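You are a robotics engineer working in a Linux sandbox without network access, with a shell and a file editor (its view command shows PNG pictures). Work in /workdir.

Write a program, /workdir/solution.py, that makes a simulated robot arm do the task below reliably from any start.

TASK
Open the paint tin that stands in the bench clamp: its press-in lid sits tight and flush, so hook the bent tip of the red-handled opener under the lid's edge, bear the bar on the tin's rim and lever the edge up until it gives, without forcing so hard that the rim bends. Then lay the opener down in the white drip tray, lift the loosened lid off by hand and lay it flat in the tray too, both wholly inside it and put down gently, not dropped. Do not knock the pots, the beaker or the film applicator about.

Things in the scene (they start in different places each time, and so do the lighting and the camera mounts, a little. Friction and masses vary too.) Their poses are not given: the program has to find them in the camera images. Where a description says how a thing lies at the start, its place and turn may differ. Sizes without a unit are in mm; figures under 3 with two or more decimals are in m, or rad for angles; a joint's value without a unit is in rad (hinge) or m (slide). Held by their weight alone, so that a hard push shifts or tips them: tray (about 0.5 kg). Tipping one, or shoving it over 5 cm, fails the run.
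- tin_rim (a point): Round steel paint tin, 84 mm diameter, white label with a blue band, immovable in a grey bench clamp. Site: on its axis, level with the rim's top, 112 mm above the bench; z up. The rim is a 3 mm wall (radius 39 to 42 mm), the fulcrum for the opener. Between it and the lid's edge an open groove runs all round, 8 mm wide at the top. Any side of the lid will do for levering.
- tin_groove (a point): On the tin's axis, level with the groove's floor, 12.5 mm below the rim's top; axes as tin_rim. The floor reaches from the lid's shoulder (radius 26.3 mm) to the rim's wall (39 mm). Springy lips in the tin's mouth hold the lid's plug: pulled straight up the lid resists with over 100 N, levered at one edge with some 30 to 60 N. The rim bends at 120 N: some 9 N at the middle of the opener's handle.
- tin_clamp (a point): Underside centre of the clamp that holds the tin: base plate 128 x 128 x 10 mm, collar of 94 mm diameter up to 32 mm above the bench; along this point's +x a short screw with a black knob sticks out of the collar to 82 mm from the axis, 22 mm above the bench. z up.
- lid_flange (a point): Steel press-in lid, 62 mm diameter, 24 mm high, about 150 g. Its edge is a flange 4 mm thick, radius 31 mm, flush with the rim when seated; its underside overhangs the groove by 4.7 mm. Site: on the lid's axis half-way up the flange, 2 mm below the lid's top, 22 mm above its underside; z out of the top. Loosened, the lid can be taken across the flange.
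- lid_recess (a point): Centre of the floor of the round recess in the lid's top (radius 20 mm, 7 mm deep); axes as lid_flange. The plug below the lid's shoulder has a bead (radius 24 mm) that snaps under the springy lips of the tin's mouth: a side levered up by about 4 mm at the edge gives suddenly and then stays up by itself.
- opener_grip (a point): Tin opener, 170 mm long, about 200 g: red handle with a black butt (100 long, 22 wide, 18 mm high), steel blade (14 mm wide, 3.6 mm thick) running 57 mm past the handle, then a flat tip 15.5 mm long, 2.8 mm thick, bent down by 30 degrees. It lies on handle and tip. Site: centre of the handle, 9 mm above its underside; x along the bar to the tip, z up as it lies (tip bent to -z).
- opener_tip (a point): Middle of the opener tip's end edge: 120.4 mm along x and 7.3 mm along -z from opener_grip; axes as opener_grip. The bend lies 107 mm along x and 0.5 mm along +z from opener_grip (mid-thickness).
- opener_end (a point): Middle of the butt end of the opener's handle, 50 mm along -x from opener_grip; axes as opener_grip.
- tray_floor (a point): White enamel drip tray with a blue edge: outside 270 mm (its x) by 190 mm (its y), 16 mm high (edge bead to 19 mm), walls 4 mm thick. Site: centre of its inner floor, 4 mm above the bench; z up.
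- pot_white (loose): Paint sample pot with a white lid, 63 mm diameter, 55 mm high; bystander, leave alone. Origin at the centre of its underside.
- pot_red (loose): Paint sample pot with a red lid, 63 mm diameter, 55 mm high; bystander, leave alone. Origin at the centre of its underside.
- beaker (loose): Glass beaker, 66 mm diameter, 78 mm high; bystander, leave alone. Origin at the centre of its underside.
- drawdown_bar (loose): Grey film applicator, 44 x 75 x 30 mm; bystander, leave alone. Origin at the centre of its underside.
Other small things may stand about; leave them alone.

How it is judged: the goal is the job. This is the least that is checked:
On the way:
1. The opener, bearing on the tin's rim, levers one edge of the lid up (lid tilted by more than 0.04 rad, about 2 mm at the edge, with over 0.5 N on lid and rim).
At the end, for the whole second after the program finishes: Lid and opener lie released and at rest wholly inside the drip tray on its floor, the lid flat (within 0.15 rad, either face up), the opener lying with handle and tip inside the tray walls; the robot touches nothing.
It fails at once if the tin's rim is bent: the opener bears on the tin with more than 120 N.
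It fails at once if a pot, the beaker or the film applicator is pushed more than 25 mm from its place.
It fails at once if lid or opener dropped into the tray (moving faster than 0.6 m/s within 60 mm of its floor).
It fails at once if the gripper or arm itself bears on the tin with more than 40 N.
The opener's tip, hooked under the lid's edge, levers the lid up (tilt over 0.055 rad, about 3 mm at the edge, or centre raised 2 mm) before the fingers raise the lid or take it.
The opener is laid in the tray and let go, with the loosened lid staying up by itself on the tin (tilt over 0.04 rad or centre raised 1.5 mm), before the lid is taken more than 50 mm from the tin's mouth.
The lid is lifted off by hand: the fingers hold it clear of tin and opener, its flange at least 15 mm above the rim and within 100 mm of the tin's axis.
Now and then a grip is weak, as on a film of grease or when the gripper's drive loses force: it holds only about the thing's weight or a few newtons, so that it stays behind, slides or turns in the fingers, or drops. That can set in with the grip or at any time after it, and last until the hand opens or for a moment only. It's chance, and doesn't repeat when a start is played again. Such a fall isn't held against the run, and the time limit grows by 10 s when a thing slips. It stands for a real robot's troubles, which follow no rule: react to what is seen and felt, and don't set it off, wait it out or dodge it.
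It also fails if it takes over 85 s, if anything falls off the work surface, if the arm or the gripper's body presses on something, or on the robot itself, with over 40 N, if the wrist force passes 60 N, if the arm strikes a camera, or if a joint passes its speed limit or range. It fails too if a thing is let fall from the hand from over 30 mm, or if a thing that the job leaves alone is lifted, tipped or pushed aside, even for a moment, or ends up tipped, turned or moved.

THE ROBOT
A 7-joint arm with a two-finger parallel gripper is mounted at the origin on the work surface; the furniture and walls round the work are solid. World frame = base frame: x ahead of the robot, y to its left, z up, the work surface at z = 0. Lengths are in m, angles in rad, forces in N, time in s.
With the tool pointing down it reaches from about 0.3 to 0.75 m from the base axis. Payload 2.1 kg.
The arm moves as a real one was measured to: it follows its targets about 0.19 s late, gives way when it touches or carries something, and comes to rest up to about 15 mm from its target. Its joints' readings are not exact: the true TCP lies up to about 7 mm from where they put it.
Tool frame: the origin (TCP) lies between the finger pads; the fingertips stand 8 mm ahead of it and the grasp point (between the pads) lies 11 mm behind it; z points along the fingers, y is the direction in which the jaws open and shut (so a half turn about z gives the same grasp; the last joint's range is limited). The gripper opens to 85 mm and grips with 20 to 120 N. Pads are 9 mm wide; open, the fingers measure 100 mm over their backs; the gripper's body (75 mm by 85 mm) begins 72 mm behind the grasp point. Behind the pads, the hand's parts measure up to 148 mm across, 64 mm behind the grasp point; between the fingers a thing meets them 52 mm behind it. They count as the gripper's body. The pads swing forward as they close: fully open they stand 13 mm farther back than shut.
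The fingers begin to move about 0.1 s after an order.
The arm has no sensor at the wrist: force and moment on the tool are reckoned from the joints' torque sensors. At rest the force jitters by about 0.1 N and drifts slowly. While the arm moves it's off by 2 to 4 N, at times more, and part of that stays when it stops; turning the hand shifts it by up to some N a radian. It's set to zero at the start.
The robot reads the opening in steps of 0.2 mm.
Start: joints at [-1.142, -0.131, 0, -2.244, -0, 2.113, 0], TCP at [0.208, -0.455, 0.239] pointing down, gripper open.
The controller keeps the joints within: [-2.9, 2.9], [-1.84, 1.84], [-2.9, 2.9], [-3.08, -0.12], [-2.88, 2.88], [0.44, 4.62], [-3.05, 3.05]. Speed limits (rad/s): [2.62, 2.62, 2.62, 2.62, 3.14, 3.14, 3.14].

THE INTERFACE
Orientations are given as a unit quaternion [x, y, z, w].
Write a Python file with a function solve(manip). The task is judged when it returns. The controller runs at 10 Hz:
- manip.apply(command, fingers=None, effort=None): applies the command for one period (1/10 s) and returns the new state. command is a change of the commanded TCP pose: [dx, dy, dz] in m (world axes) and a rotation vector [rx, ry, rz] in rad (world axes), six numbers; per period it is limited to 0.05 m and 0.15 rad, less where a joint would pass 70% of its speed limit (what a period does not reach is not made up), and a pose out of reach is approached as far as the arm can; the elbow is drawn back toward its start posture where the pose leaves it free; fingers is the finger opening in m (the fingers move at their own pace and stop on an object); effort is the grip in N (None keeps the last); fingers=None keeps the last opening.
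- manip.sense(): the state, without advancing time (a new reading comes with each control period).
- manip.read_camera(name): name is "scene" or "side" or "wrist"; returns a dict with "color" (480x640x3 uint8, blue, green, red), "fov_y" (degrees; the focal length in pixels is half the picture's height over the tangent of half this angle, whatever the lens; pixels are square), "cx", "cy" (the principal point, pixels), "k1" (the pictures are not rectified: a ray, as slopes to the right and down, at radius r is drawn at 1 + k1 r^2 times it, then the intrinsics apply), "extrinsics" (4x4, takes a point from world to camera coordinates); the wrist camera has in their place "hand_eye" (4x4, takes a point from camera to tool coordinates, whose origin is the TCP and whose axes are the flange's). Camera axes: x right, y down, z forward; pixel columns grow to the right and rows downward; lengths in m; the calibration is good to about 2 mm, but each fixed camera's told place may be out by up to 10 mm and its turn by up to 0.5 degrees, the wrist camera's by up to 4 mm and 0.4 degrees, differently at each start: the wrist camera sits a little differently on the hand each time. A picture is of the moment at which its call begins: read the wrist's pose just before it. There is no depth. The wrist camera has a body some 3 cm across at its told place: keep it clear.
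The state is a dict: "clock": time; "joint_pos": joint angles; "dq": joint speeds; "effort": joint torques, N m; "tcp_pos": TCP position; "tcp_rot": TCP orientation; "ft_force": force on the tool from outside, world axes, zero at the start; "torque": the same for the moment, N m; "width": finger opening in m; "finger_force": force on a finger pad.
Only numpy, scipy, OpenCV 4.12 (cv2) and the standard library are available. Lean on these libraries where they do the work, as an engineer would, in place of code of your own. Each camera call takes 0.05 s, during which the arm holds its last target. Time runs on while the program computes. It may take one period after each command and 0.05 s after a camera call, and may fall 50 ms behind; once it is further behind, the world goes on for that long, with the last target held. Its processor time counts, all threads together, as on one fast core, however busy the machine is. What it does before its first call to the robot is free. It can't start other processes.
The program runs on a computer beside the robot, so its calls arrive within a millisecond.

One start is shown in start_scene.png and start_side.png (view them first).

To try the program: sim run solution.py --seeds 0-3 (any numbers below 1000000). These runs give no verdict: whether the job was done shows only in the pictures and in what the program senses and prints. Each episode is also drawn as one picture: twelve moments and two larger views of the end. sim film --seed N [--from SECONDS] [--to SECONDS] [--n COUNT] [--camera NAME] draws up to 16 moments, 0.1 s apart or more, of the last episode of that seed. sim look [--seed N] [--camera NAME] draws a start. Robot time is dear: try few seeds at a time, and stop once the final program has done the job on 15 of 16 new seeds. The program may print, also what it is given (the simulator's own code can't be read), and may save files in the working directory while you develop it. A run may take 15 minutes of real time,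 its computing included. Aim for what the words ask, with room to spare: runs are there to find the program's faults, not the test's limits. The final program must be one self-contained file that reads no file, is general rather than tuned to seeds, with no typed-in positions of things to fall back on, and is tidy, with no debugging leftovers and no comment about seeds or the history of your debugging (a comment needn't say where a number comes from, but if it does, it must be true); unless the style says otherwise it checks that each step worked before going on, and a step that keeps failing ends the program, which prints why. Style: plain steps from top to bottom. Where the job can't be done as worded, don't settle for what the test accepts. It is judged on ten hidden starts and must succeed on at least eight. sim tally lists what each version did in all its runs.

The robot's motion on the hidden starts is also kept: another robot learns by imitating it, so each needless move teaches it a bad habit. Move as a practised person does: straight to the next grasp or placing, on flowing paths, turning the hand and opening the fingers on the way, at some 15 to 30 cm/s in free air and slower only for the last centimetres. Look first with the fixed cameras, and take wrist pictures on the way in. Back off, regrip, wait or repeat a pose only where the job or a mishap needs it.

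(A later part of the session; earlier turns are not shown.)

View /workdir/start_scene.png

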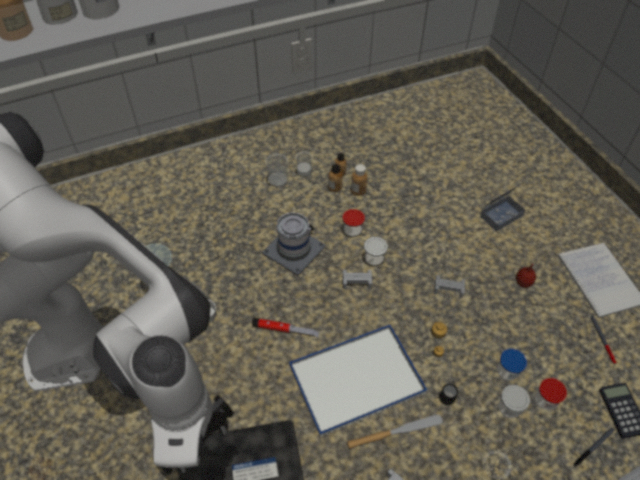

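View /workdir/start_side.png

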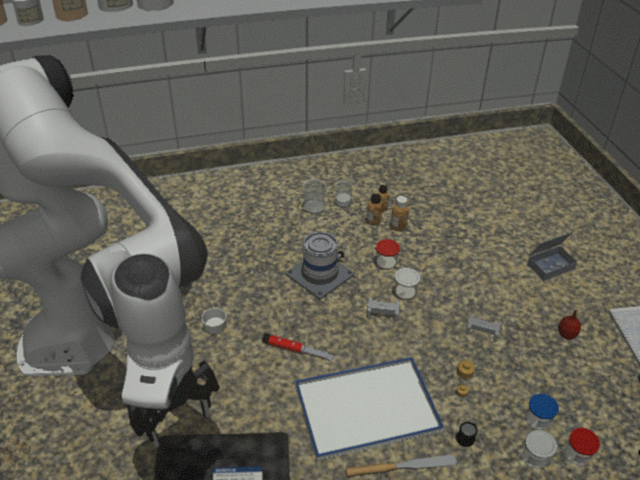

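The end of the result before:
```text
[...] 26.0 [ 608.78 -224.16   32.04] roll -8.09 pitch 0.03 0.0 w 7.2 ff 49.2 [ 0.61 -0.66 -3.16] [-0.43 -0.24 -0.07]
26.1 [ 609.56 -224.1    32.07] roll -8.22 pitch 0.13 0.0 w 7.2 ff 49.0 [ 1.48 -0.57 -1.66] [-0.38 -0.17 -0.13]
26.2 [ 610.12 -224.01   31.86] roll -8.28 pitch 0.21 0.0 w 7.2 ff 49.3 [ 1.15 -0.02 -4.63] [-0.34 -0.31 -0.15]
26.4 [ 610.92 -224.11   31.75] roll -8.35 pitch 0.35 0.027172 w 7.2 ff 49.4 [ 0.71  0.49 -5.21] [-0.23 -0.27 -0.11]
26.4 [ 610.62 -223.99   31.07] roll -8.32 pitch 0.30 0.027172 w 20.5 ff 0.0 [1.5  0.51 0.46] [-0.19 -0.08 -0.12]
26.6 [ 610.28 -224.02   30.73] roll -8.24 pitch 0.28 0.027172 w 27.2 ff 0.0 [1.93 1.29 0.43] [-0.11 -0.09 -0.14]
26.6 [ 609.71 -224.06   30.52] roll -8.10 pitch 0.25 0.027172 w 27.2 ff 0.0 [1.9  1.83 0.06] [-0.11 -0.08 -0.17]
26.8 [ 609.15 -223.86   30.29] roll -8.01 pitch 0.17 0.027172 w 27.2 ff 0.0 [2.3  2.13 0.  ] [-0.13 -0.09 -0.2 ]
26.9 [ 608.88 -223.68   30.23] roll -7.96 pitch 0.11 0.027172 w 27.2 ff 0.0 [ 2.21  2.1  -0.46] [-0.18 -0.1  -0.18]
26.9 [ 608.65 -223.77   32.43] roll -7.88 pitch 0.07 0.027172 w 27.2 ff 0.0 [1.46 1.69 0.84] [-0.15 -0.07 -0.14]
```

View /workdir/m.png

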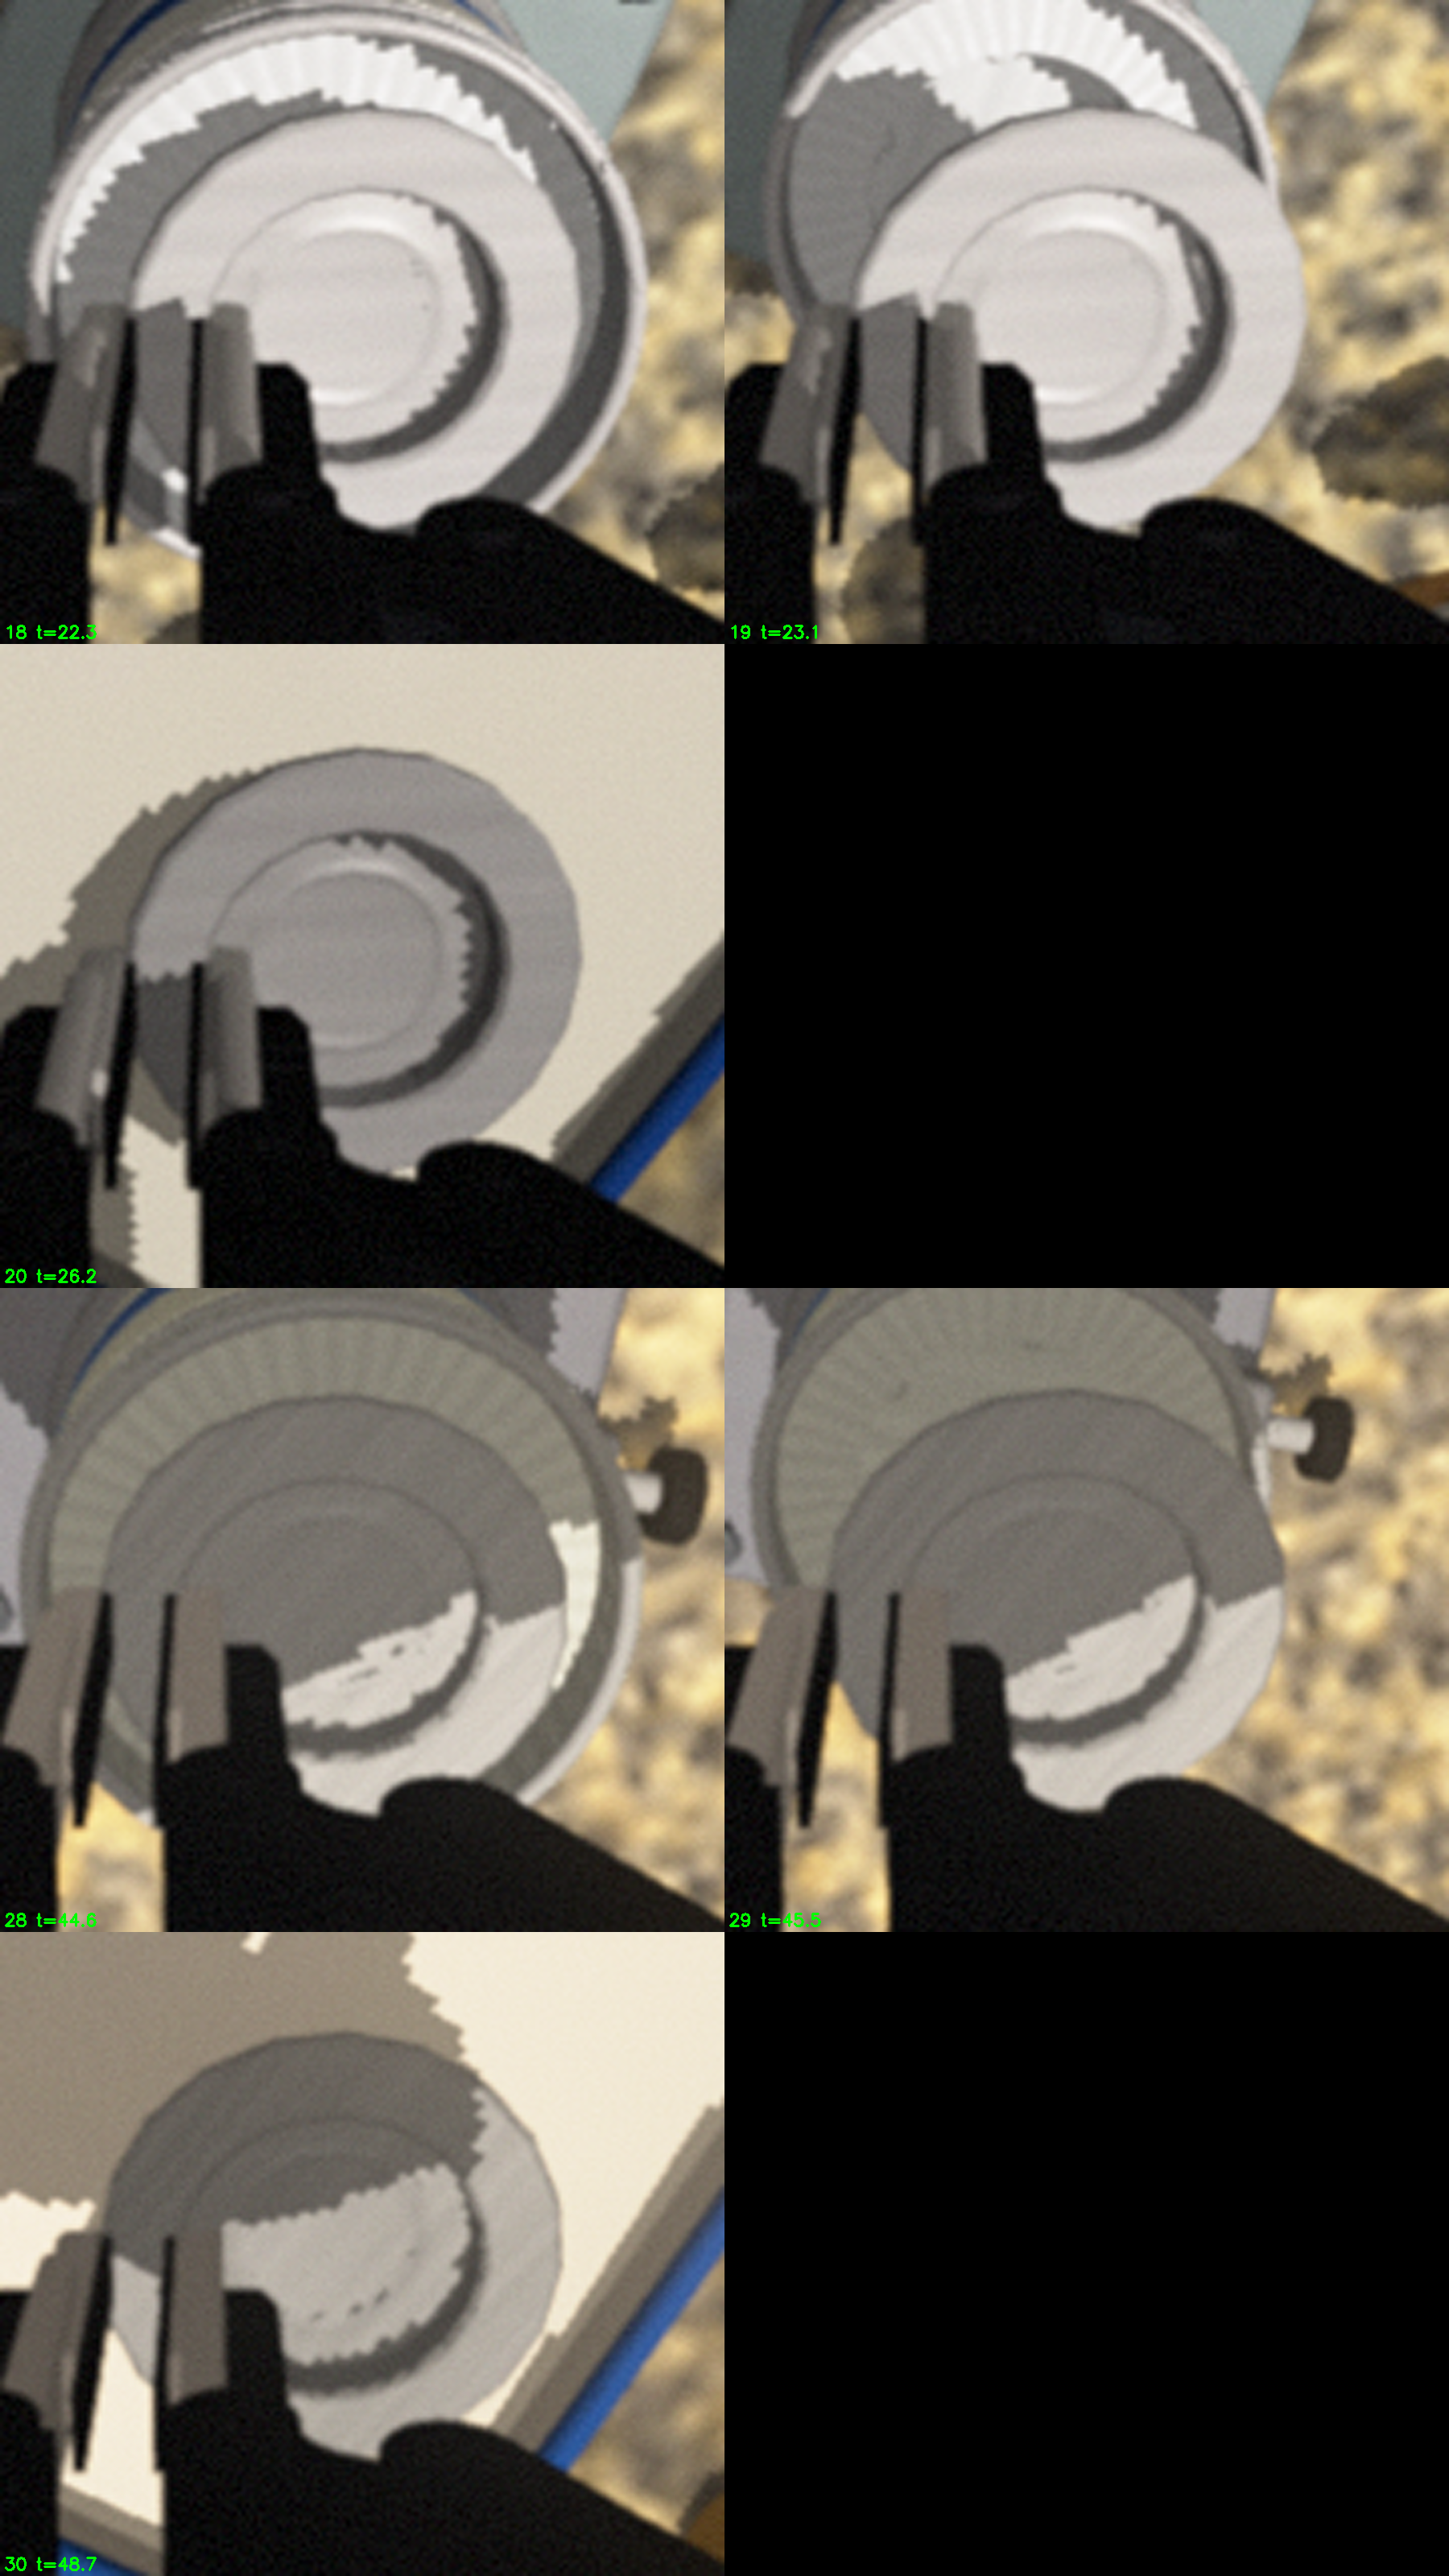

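```bash
cd /workdir && cat > q4.py <<'E'
exec(open('dev.py').read()); exec(open('off.py').read())
import matplotlib; matplotlib.use('Agg'); import matplotlib.pyplot as plt
fig,ax=plt.subplots(3,3,figsize=(16,11))
for i,(k,t,tin) in enumerate([('m',30.95,[665.66,116.39,112.19]),('32153',8.95,[668.43,148.83,114.82]),('k',11.8,[665.66,116.39,112.19])]):
    log,pics=load(k); tin=np.array(tin)/1000; h=azimuth(tin)+LEVER_SIDE; B=bar_rot(h,0); ful=tin-0.039*along(h)
    S=[l[3] for l in log if t-1<l[3]['clock']<t+5.5]
    T=[s['clock']-t for s in S]
    F=np.array([s['ft_force'] for s in S]); M=np.array([np.array(s['torque'])+np.cross(s['tcp_pos']-ful,s['ft_force']) for s in S])
    ax[0,i].plot(T,F@B); ax[1,i].plot(T,M@B); ax[2,i].plot(T,[np.degrees(np.arcsin(Rot.from_quat(s['tcp_rot']).as_matrix()[2,0])) for s in S])
    for a in ax[:,i]: a.grid()
plt.savefig('m.png')
E
OMP_NUM_THREADS=1 timeout 100 python3 q4.py
```

View /workdir/m.png

```text
Traceback (most recent call last):
  File "/workdir/q4.py", line 2, in <module>
    import matplotlib; matplotlib.use('Agg'); import matplotlib.pyplot as plt
    ^^^^^^^^^^^^^^^^^
ModuleNotFoundError: No module named 'matplotlib'
```

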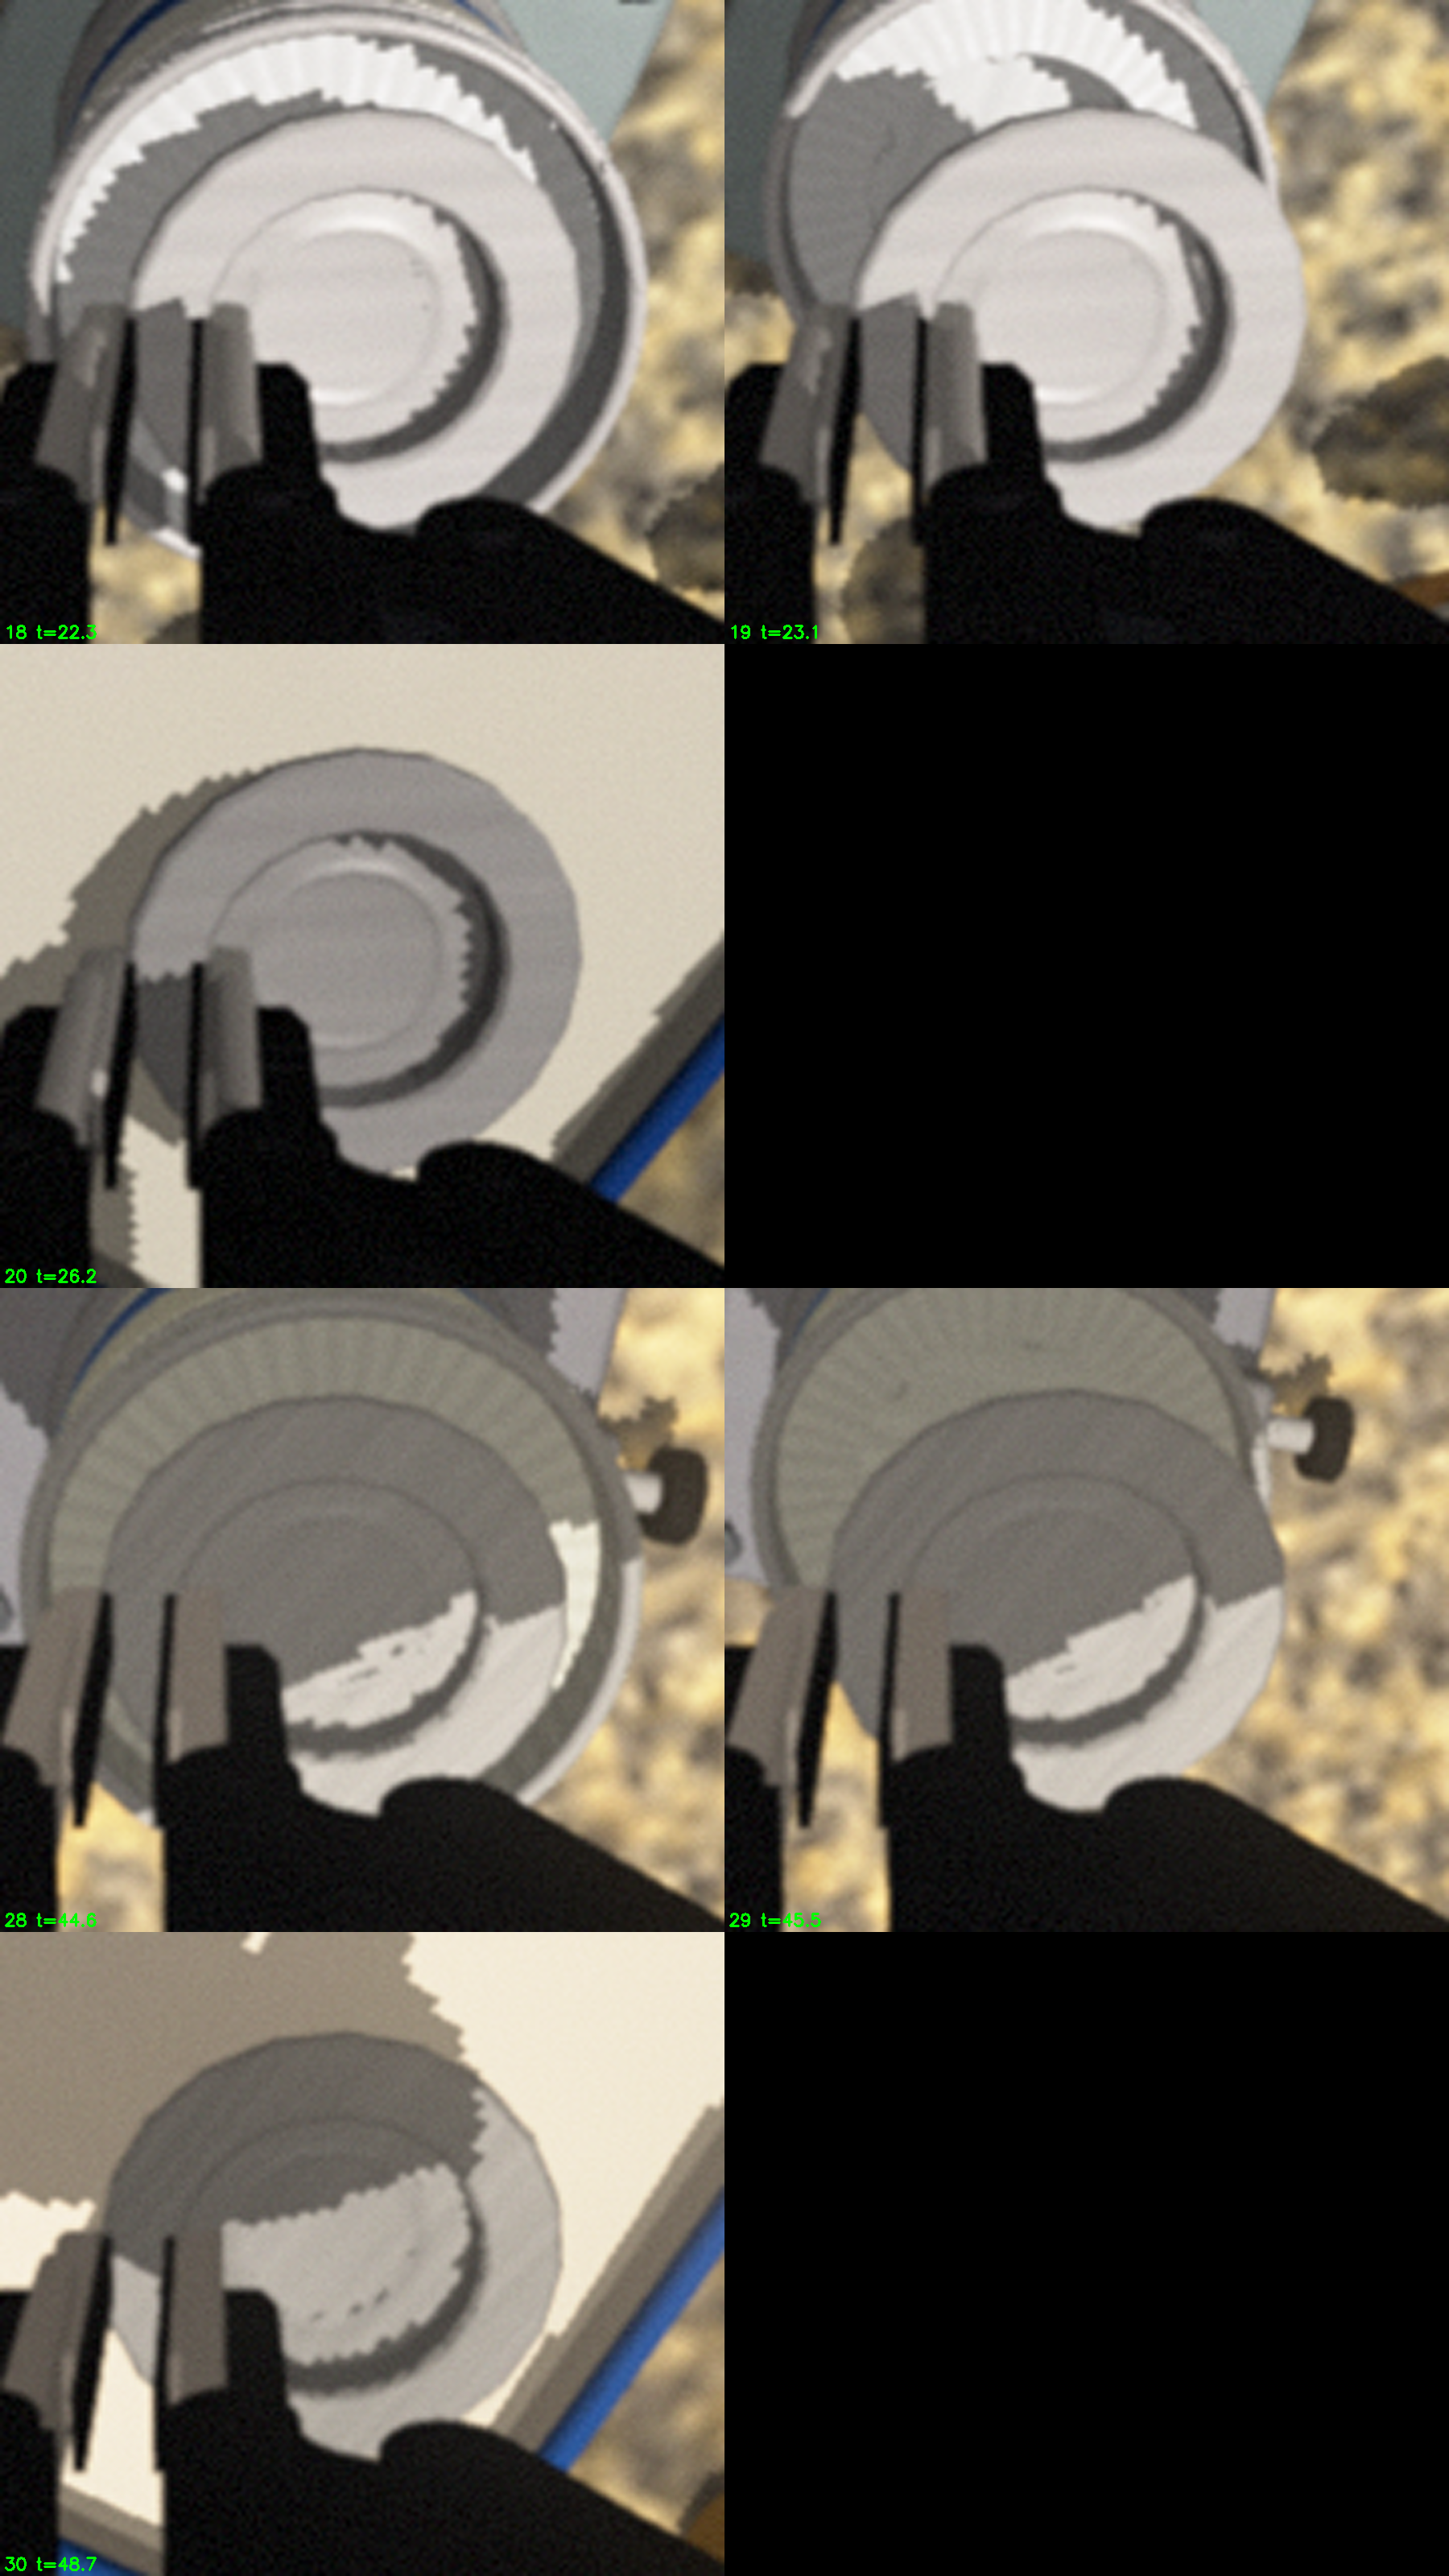

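```bash
cd /workdir && cat > q4.py <<'E'
exec(open('dev.py').read()); exec(open('off.py').read())
for i,(k,t,tin) in enumerate([('m',30.95,[665.66,116.39,112.19]),('32153',8.95,[668.43,148.83,114.82]),('k',11.8,[665.66,116.39,112.19])]):
    log,pics=load(k); tin=np.array(tin)/1000; h=azimuth(tin)+LEVER_SIDE; B=bar_rot(h,0); ful=tin-0.039*along(h)
    S=[l[3] for l in log if t-.6<l[3]['clock']<t+5.2][::2]
    F=np.array([s['ft_force'] for s in S]); M=np.array([np.array(s['torque'])+np.cross(s['tcp_pos']-ful,s['ft_force']) for s in S])
    print('pitch',np.round([np.degrees(np.arcsin(Rot.from_quat(s['tcp_rot']).as_matrix()[2,0])) for s in S]).astype(int))
    print('My',(M@B)[:,1]); print('Fx',(F@B)[:,0].round(1)); print('Fz',F[:,2].round(1)); print('|F|',np.linalg.norm(F,axis=1).max())
E
OMP_NUM_THREADS=1 timeout 100 python3 q4.py
```

```text
pitch [ 17  17  17  17  17  17  15  13  10   6   1  -3  -8 -14 -19 -25 -30 -34 -40 -43 -46 -49 -50 -50 -50 -50 -49 -47 -42]
My [-0.45 -0.37 -0.08 -0.01 -0.09 -0.45 -0.5  -0.67 -0.45 -0.42 -0.16 -0.15  0.23  0.33  0.44  1.16  0.37  0.67  0.69  1.08  1.24  1.34  1.09  1.27  0.99  0.98  1.02  0.95  0.47]
Fx [ 1.1  2.2  1.8  1.4  1.4  1.3  0.1  0.6  1.7 -0.1 -0.2 -1.5 -2.2 -1.5 -2.6 -5.1 -3.  -2.5 -3.1 -3.1 -4.  -3.3 -3.2 -3.2 -1.1 -2.2 -2.4 -2.9 -2. ]
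Fz [-1.2 -1.2  1.   1.7  1.6 -0.1  0.4 -1.3 -1.2 -1.4 -0.9 -1.9 -1.  -2.5 -4.5 -4.5 -3.9 -4.4 -5.2 -4.7 -4.5 -4.4 -6.  -5.8 -6.4 -6.8 -7.6 -7.  -8. ]
|F| 9.010962876822536
pitch [ 32  32  32  32  32  31  29  26  23  19  14   9   4  -1  -7 -13 -17 -22 -27 -30 -33 -34 -35 -36 -36 -36 -34 -29]
My [-1.34 -1.45 -0.99 -0.82 -1.18 -1.11 -1.01 -0.95 -0.85 -0.94 -0.81 -0.5  -0.33  0.06  0.37  0.46  0.8   1.06  1.22  0.97  1.08  1.12  1.23  0.94  0.99  0.93  0.69  0.48]
Fx [-1.  -2.4 -2.5 -2.6 -2.3 -2.8 -2.  -1.2 -1.3 -2.8 -1.5 -0.9 -3.7 -3.2 -2.3 -4.3 -4.9 -3.7 -3.7 -3.7 -4.6 -4.3 -5.1 -3.6 -3.2 -2.4 -2.1 -2.5]
Fz [-2.2 -1.9  0.4  0.6 -1.2 -0.1  0.7 -0.9 -1.  -2.3 -2.1 -1.7 -1.6 -1.4  0.3 -3.1 -2.5 -1.3 -2.6 -1.5 -1.6 -1.9 -1.4 -2.  -2.8 -4.2 -5.5 -5.1]
|F| 6.016411877066417
pitch [ 17  17  17  17  17  17  16  14  11   8   4  -1  -6 -11 -16 -22 -28 -32 -37 -42 -45 -48 -50 -51 -51 -51 -51 -51]
My [-0.34 -0.51 -0.59 -0.37 -0.14 -0.51 -0.35 -0.1  -0.2  -0.13 -0.07  0.14 -0.12 -0.1   0.4   0.26  0.43  0.5   0.67  1.36  0.88  1.03  1.07  1.1   1.4   1.57  1.64  1.58]
Fx [-0.9 -0.6 -0.5 -1.5 -2.3 -0.8 -0.5  1.3  0.8 -0.4  0.9 -0.  -0.8  0.1 -1.5 -2.4 -2.2 -2.2 -1.4 -5.9 -3.6 -3.9 -3.6 -4.2 -4.8 -4.8 -2.9 -2.6]
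Fz [-0.6 -0.9 -1.5  1.5  2.6  0.6  1.9  2.2  0.7  0.5 -0.   0.2 -2.5 -3.6 -3.2 -4.2 -5.  -2.8 -4.9 -4.  -5.9 -6.2 -6.3 -6.8 -7.1 -8.2 -9.2 -8.7]
|F| 11.078146940665322
```

```bash
cd /workdir && cat > ed.py <<'E'
s=open('dev.py').read()
def rep(a,b):
    global s
    assert s.count(a)==1,(s.count(a),a)
    s=s.replace(a,b)
rep("ENTRY_R, FULCRUM_R = 0.0342, 0.0382","ENTRY_R, FULCRUM_R = 0.0358, 0.0382")
rep("aside=0.0025 * along","aside=0.002 * along")
rep("0.0015 if tip_radius < ENTRY_R else","0.0015 if tip_radius < (FLANGE_R + RIM_INNER) / 2 else")
rep("PINCH_R, LID_TILT = 0.0245","PINCH_R, LID_TILT = 0.025")
rep("np.array([0.0, -0.025, 0.0055])","np.array([0.0, -0.025, 0.008])")
rep("if np.hypot(*(arm.goal[:3] - source.origin)[:2]) < 0.04:","if np.hypot(*(arm.goal[:3] - source.origin)[:2]) < 0.04 and arm.goal[2] < RIM_Z:")
rep('''    next_look = arm.now + 0.55 * stroke
''','''    next_look, forces = arm.now + 0.55 * stroke, []
''')
rep('''            if np.linalg.norm(arm.state["ft_force"]) > 15:
''','''            forces = forces[-8:] + [np.array(arm.state["ft_force"])]  # the reading drifts as the hand turns
            if np.linalg.norm(forces[-1] - np.mean(forces[:3], axis=0)) > 9:
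''')
rep('''        try:
            hold, view = grip_opener(arm, 0.0)''','''        hold = None
        try:
            hold, view = grip_opener(arm)''')
rep('''def grip_opener(arm, pitch):
    """Close on the handle of the opener, which lies at that pitch; returns the hold and a picture of it."""''','''def grip_opener(arm):
    """Close on the handle of the lying opener; returns the hold and a picture of it."""''')
rep("R = hand_rot(0, arm.goal[4]).T @ bar_rot(0, pitch)","R = hand_rot(0, arm.goal[4]).T")
rep('''    for views in (lambda: [arm.look()[0]] + fixed_views(arm.manip), lambda: step_back(arm)):
        for view in views():
            opener = find_opener(view)
            if opener is not None:
                return opener
    raise Failed("the opener is nowhere to be seen")''','''    found = sightings(find_opener, [arm.look()[0]] + fixed_views(arm.manip)) or sightings(find_opener, step_back(arm))
    if not found:
        raise Failed("the opener is nowhere to be seen")
    return found[0]''')
rep('''def survey(views):''','''def sightings(find, views):
    return [thing for thing in map(find, views) if thing is not None]


def survey(views):''')
rep("found = [thing for thing in map(find, views) if thing is not None]\n        if","found = sightings(find, views)\n        if")
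rep("    arm.look() #D\n    arm.steer_by(PINCHED_TOP)","    arm.steer_by(PINCHED_TOP)")
rep("trace.clear() #D\n    arm.look() #D\n","trace.clear() #D\n")
rep("    arm.look() #D\n    arm.open(arm.state","    arm.open(arm.state")
rep("    v = arm.look()[0]; x = locate_lid(v, lid, 0.005); print('   off', x is not None and (x - arm.place) @ bar_rot(arm.goal[3], 0) * 1000, arm.error * 1000, (arm.place - tin)[2] * 1000) #D\n","")
open('dev.py','w').write(s)
E
python3 ed.py && cat dev.py rec.py > try.py && sim run try.py --seeds 0,3,4,6 | grep -v shift | cut -c1-220
```

```text
seed 0: ran (33.2 s)
  peaks (forces smoothed over 0.04 s; joint_speed as a share of its limit): {'wrist_N': 13.11, 'joint_speed': 0.5}
  printed:
       survey [0.59 0.26 0.11] Tray(centre=array([ 0.49, -0.26,  0.  ]), turn=-0.1258451473086586) Pose(origin=array([0.48, 0.02, 0.01]), heading=4.84333261644225, pitch=0.0)
       mount [-2.79  1.69 -0.54] 0.12389296770351166
       opener 3.2 Pose(origin=array([0.49, 0.01, 0.01]), heading=4.880453606364755, pitch=0.0) [-1.21  0.48  1.54 -1.41 -2.05  0.56]
       opener 3.85 Pose(origin=array([0.49, 0.02, 0.01]), heading=4.879537723815727, pitch=0.0) [ 0.88 -0.73  1.13 -1.12 -5.72 -3.87]
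       closed 4.85 0.016952000000000002 100.246239376429 [-1.12 -0.84  0.88  5.68 -0.06 -5.45] [ -6.15 -12.74   1.52]
       held [-10.95  -0.05  -2.18] [-0.18 -1.01]
       tin [599.57 255.37 112.92] [-4.56  4.9   0.92] [60, 51, 47] 145
       tin [600.22 255.65 113.27] [0.66 0.28 0.34] [64, 52, 48] 156
       touch 11.65 200.5/-0.7/-3.3 198.0/-0.8/-2.8 195.1/-0.4/-4.2 192.1/0.2/-4.6 189.3/0.4/-5.2 186.7/0.3/-5.2 184.3/-0.2/-5.4 182.2/-0.6/-2.8 182.0/-1.2/-2.5 181.7/-3.3/-1.4
       tip 11.65 [-33.2   -1.36 -10.43] heel [-38.25  -1.3   -0.01]
       stroke 70:[ 1.5 -1.5  0.8] 63:[ 1.7 -0.5  0.1] 53:[ 2.1  0.4 -0.9] 40:[ 2.3  1.2 -0. ] 26:[ 1.8  0.  -0.6] 14:[ 2.   1.3 -1.3] 6:[ 2.   0.6 -1.1]
       lift 12.73 40 34 0.8326932210760297
       touch 20.2 17.9/1.5/-0.7 12.7/1.2/0.7 13.0/0.9/1.0 12.8/-1.7/7.7
       laid [[ 42.5   52.43   7.46]
     [-92.24 -51.89  14.76]]
       lid [600.62 258.05 118.27] [0.4 2.4 0. ] 0.61
       lid [600.42 258.45 118.27] [-0.2  0.4  0. ] 0.47
       touch 25.55 128.0/-0.9/-1.4 125.2/-0.2/-1.1 122.3/0.1/-1.3 121.6/0.1/3.0 121.4/-2.1/7.3
       closed 25.95 0.007335 49.747392615479384 [-1.16  2.5  -0.28  4.69  0.94  3.37] [-5.76 -2.99  1.7 ]
       lifted 1.9/7.3 -0.8/7.3 -2.0/7.3 -3.4/7.3 -2.8/7.3 -3.0/7.3 -3.5/7.3 -3.1/7.3
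       touch 30.65 35.9/-0.6/-0.9 31.9/-0.1/-1.3 29.9/1.2/-1.5 28.0/0.7/-0.8 27.7/-0.2/2.1 27.5/-2.8/4.2
       lid [ 569.87 -314.17   28.  ] [ 3.8 -1.2  0. ] 0.6
       lid at [ 73.92 -30.71  28.  ]
    done: opener and lid lie in the tray
    log 43954
seed 3: ran (28.8 s)
  peaks (forces smoothed over 0.04 s; joint_speed as a share of its limit): {'wrist_N': 13.35, 'joint_speed': 0.27}
  printed:
       survey [0.62 0.21 0.11] Tray(centre=array([ 0.63, -0.19,  0.  ]), turn=0.17984869460377206) Pose(origin=array([ 0.46, -0.03,  0.01]), heading=1.1633160352559602, pitch=0.0)
       mount [-0.44  0.37  0.33] 0.13585496024421673
       opener 2.4 Pose(origin=array([ 0.46, -0.03,  0.01]), heading=1.1811507562460903, pitch=0.0) [-1.24 -0.66  0.44 -2.08  2.13  1.44]
       opener 3.05 Pose(origin=array([ 0.46, -0.03,  0.01]), heading=1.183352573889688, pitch=0.0) [-0.59 -2.05  0.8  -1.97 -4.34  3.91]
       closed 4.05 0.017115000000000002 100.97029315193481 [-1.44  0.66  0.45  0.9   0.67  1.54] [-0.54 -1.41  0.06]
       held [-9.61 -0.1  -0.91] [ 0.3  -0.72]
       tin [619.09 220.29 111.85] [ 3.66  9.5  -0.15] [42, 40, 39] 111
       tin [620.27 220.61 112.95] [1.17 0.32 1.1 ] [40, 45, 18] 84
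       touch 8.65 200.2/0.4/-4.1 198.6/-0.8/-3.9 196.0/-1.3/-3.6 192.8/-1.1/-4.6 189.5/-0.6/-5.0 186.6/-0.2/-4.3 184.5/-0.3/-4.5 183.1/-1.1/-3.2 182.6/-2.4/-2.3
       tip 8.65 [-33.67  -1.34  -9.86] heel [-38.64  -1.33   0.61]
       stroke 70:[ 1.  -2.   0.6] 64:[ 2.8 -0.2  0.1] 53:[ 3.2  0.6 -1. ] 41:[ 2.4  0.8 -0.3] 27:[ 1.7  0.3 -0.6] 15:[ 1.9  1.1 -1.7] 6:[ 1.8  0.3 -1.3]
       lift 10.67 40 34 0.5222637079559146
       touch 16.8 20.7/-0.7/-3.5 13.6/-0.4/-4.1 12.1/0.3/-3.9 11.9/-1.1/-2.3 12.0/-3.7/2.1
       laid [[ 41.65  52.41   6.86]
     [-92.4  -52.79  14.16]]
       lid [619.87 222.81 117.95] [-0.4  2.2  0. ] 0.62
       lid [620.47 223.41 117.95] [0.6 0.6 0. ] 0.41
       touch 21.65 127.4/-0.8/-0.7 124.8/0.0/-0.6 122.1/0.2/-0.8 121.5/0.1/6.6 121.4/-2.3/6.4
       closed 22.05 0.007335 49.419358423729136 [-1.14  1.99 -0.38  0.27  0.34  1.63] [-1.82 -2.18  1.37]
       lifted 0.8/7.3 -2.1/7.3 -2.1/7.3 -3.1/7.3 -3.2/7.3 -3.5/7.3 -2.6/7.3 -3.8/7.3
       touch 26.25 36.7/-0.8/-2.5 32.8/-0.8/-2.4 30.2/0.3/-2.6 28.0/0.4/1.6 28.1/-0.3/-0.3 27.9/-3.3/2.0
       lid [ 700.94 -207.34   28.  ] [1.6 0.2 0. ] 0.51
       lid at [ 71.61 -30.09  28.  ]
    done: opener and lid lie in the tray
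    log 54769
seed 4: ran (28.7 s)
  peaks (forces smoothed over 0.04 s; joint_speed as a share of its limit): {'wrist_N': 14.33, 'joint_speed': 0.37}
  printed:
       survey [0.66 0.13 0.11] Tray(centre=array([ 0.56, -0.22,  0.  ]), turn=-0.05158449820845323) Pose(origin=array([ 0.48, -0.03,  0.01]), heading=1.762144534340874, pitch=0.0)
       mount [ 0.24  0.93 -3.23] 0.04388000482225607
       opener 2.4 Pose(origin=array([ 0.49, -0.04,  0.01]), heading=1.8028137933690853, pitch=0.0) [ 0.35  3.99 -1.1   1.81  2.97  2.47]
       opener 3.05 Pose(origin=array([ 0.49, -0.04,  0.01]), heading=1.8028084257944181, pitch=0.0) [-0.2  -1.39  0.34 -0.74 -0.02 -5.17]
       closed 4.05 0.017115000000000002 100.6791808269918 [-0.59  0.92 -0.22  0.77  0.59  2.69] [0.66 2.07 5.29]
       held [-10.21   0.64  -1.64] [-0.62 -0.07]
       tin [668.36 134.43 112.18] [-0.    7.08  0.18] [63, 51, 40] 137
       tin [669.39 134.18 111.8 ] [ 1.04 -0.25 -0.38] [56, 49, 46] 149
       touch 8.65 200.2/-0.0/-3.4 198.3/-1.6/-2.9 194.9/-1.9/-3.1 191.0/-0.9/-3.0 187.7/0.3/-2.2 185.5/0.6/-1.8 183.7/-0.2/-2.1 182.4/-1.2/0.5 182.0/-2.6/1.5
       tip 8.65 [-34.13  -1.79 -10.16] heel [-39.01  -1.62   0.34]
       stroke 71:[ 0.9 -1.7  0.7] 64:[ 2.7 -0.1  0.2] 54:[ 2.5  0.4 -1.1] 41:[ 3.1  0.9 -0.5] 27:[ 3.   1.7 -0.3] 16:[ 3.5  1.7 -0.7] 6:[ 4.1  1.  -0.7]
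       lift 9.97 40 34 0.7217374875800285
       touch 16.8 18.5/-0.6/-2.0 12.3/-0.2/-1.4 11.6/1.3/-1.4 11.4/-0.5/1.0 11.5/-3.2/4.9
       laid [[ 42.93  51.19   5.9 ]
     [-93.01 -51.55  13.2 ]]
       lid [671.99 135.98 116.8 ] [2.6 1.8 0. ] 0.67
       lid [673.39 135.78 116.8 ] [ 1.4 -0.2  0. ] 0.51
       touch 21.75 126.1/-0.5/0.9 123.6/0.2/1.2 121.6/0.3/6.9 121.5/-0.6/10.0 121.5/-3.5/12.0
       closed 22.15 0.007498 49.64047077814939 [-0.11  1.77 -0.28  3.16 -0.8   3.7 ] [ 3.43 -1.14  1.63]
       lifted 1.9/7.5 -0.3/7.5 -1.7/7.5 -1.7/7.5 -2.1/7.5 -2.1/7.5 -2.9/7.5 -2.4/7.5
       touch 26.15 37.7/-0.2/-2.4 32.1/0.2/-1.5 29.6/1.0/-0.5 27.9/1.0/0.1 27.6/-0.2/2.3 27.4/-2.8/4.6
       lid [ 642.5  -258.74   28.  ] [0.8 2.6 0. ] 0.65
       lid at [ 70.66 -27.36  28.  ]
    done: opener and lid lie in the tray
    log 80546
seed 6: ran (30.6 s)
  peaks (forces smoothed over 0.04 s; joint_speed as a share of its limit): {'wrist_N': 14.54, 'joint_speed': 0.53}
  printed:
       survey [0.55 0.24 0.11] Tray(centre=array([ 0.56, -0.17,  0.  ]), turn=0.11234719828445794) Pose(origin=array([0.52, 0.06, 0.01]), heading=3.9748357709720326, pitch=0.0)
       mount [-0.53  1.64  3.09] 0.628467170452609
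       opener 2.9 Pose(origin=array([0.52, 0.05, 0.01]), heading=4.004080287810823, pitch=0.0) [-1.38  2.99  0.    1.22  3.46 18.2 ]
       opener 3.55 Pose(origin=array([0.52, 0.04, 0.01]), heading=4.003108265785629, pitch=0.0) [ 0.67 -0.56 -0.92  4.55 -5.08  5.91]
       closed 4.55 0.017115000000000002 100.83202628229174 [-1.4   0.67  0.06  8.31  1.09 -4.41] [-5.65 -5.07  3.11]
       held [-11.36   0.02  -2.17] [-0.68 -0.64]
       tin [547.37 234.09 111.66] [-0.46  6.89 -0.34] [57, 49, 46] 140
       tin [548.05 234.32 110.86] [ 0.68  0.24 -0.81] [54, 48, 46] 138
       touch 10.25 198.6/-1.0/-3.5 195.8/-1.4/-2.2 192.5/-0.8/-2.8 189.2/0.1/-3.1 186.4/0.6/-3.3 183.9/0.6/-3.4 181.5/0.1/-2.6 180.2/-0.5/0.9 180.1/-1.9/1.5
       tip 10.25 [-33.12  -1.06  -9.7 ] heel [-38.14  -0.91   0.74]
       stroke 71:[ 0.3 -2.4  0.5] 64:[ 1.1 -0.7  0.1] 53:[ 2.5  0.7 -1. ] 41:[2.6 2.4 0.8] 27:[ 3.1 -0.2 -0.4] 14:[ 2.9  1.8 -0.7] 6:[ 3.1  0.4 -0.3]
       lift 9.98 40 34 0.38407787222846484
       touch 18.5 17.0/0.7/-2.3 13.6/-0.2/-0.4 10.8/0.2/1.3 10.6/0.2/4.7 10.7/-2.3/5.6
       laid [[ 42.54  51.32   5.64]
     [-93.39 -51.44  12.94]]
       lid [549.85 237.12 115.86] [1.8 2.8 0. ] 0.71
       lid [551.05 237.72 115.86] [1.2 0.6 0. ] 0.51
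       touch 23.45 124.9/-0.4/0.5 122.4/0.4/1.7 121.4/0.6/2.4 121.2/-1.3/8.7
       closed 23.85 0.007172 49.76603199615781 [-1.28  2.53 -0.29  4.51  2.26  4.7 ] [-5.34 -3.38  1.75]
       lifted 1.4/7.2 -0.5/7.2 -1.6/7.2 -1.9/7.2 -2.2/7.2 -1.8/7.2 -2.1/7.2 -1.5/7.2
       touch 28.05 37.2/-0.1/-0.7 32.7/-0.3/-0.5 30.0/0.4/-0.6 28.4/0.5/3.5 28.5/-0.6/3.1 28.3/-3.7/5.6
       lid [ 626.53 -200.09   28.  ] [1.6 2.2 0. ] 0.64
       lid at [ 71.84 -27.99  28.  ]
    done: opener and lid lie in the tray
    log 927
seed 0 drawn, picture: /workdir/pics/film_37_0.png
seed 3 drawn, picture: /workdir/pics/film_37_3.png
seed 4 drawn, picture: /workdir/pics/film_37_4.png
seed 6 drawn, picture: /workdir/pics/film_37_6.png
4 run
```

View /workdir/pics/film_37_0.png

```bash
cd /workdir && sim film --seed 6 --from 9 --to 16 --n 12 --camera side
```

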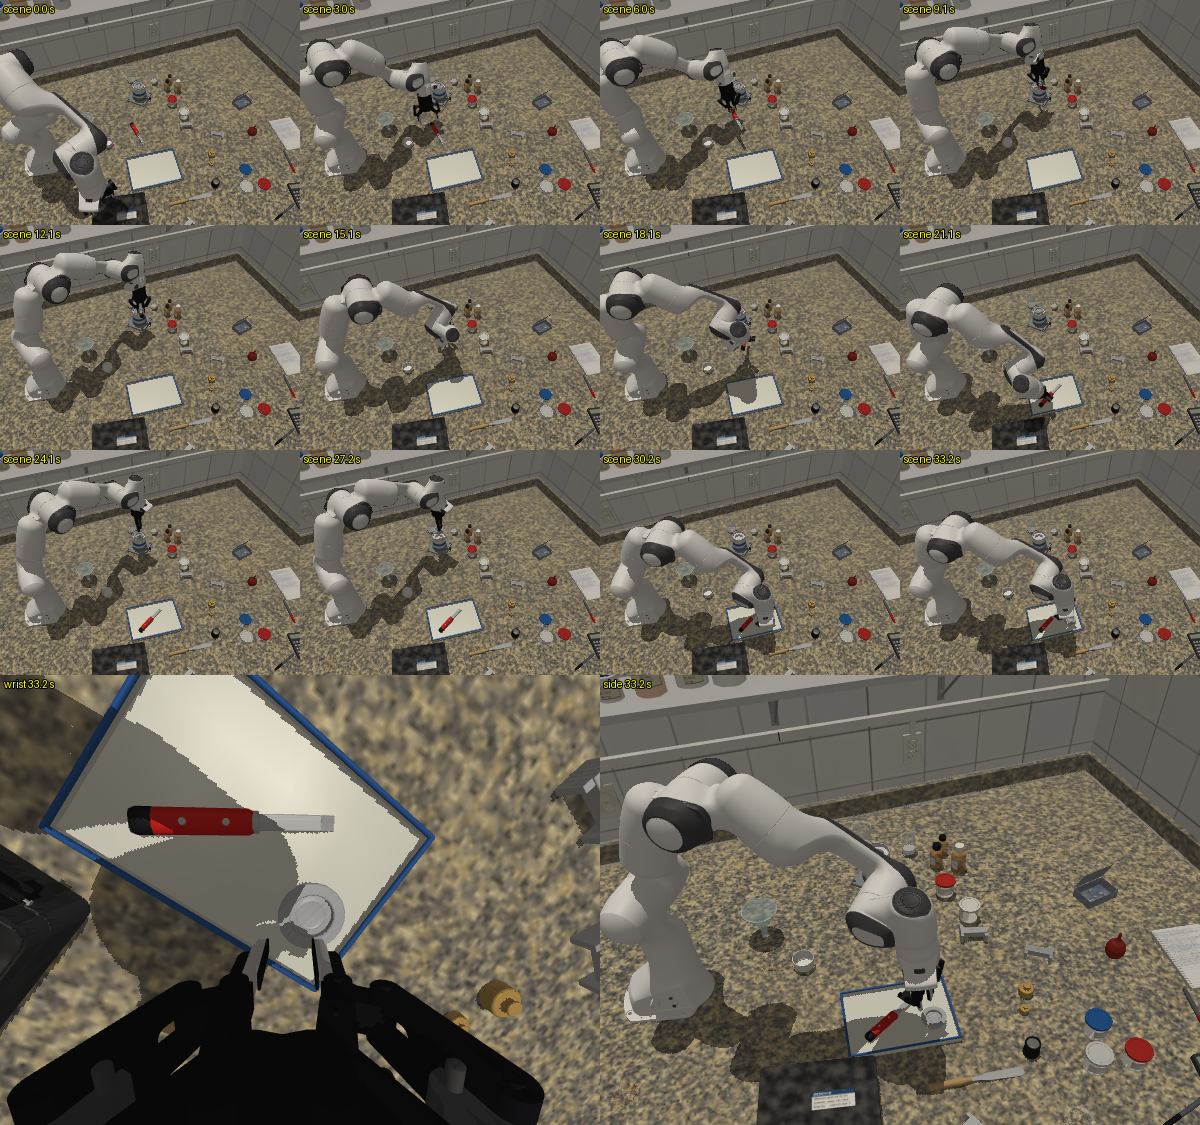

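```text
picture: /workdir/pics/part_1_6.png
```

View /workdir/pics/part_1_6.png

```bash
cd /workdir && sim film --seed 0 --from 18 --to 22.5 --n 6 --camera side; cat > q5.py <<'E'
exec(open('dev.py').read()); exec(open('off.py').read())
ims=[]
for f in sorted(glob.glob('d/fix_*.pkl')):
    d=pickle.load(open(f,'rb')); v=fv(d['side']); views=[v,fv(d['scene'])]
    tin,tray,op=survey(views); im=v.img.copy(); h=azimuth(tin)+LEVER_SIDE
    for s in np.arange(0.04,0.2,0.02):
        cv2.circle(im,tuple(v.project(at_height(tin-s*along(h),0)).astype(int)),2,(0,255,0),-1)
    ims.append(im[130:480,100:600])
cv2.imwrite('m.png',np.vstack([np.hstack(ims[:4]),np.hstack(ims[4:])]))
E
OMP_NUM_THREADS=1 timeout 100 python3 q5.py
```

View /workdir/m.png

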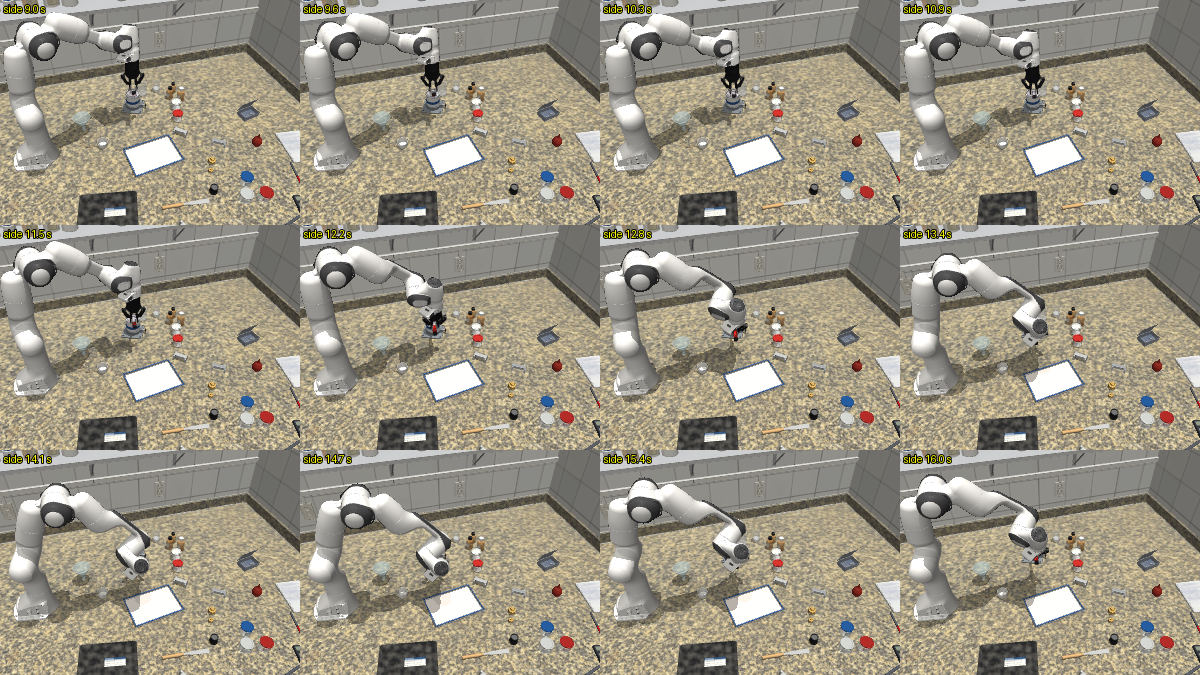

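```text
picture: /workdir/pics/part_2_0.png
```

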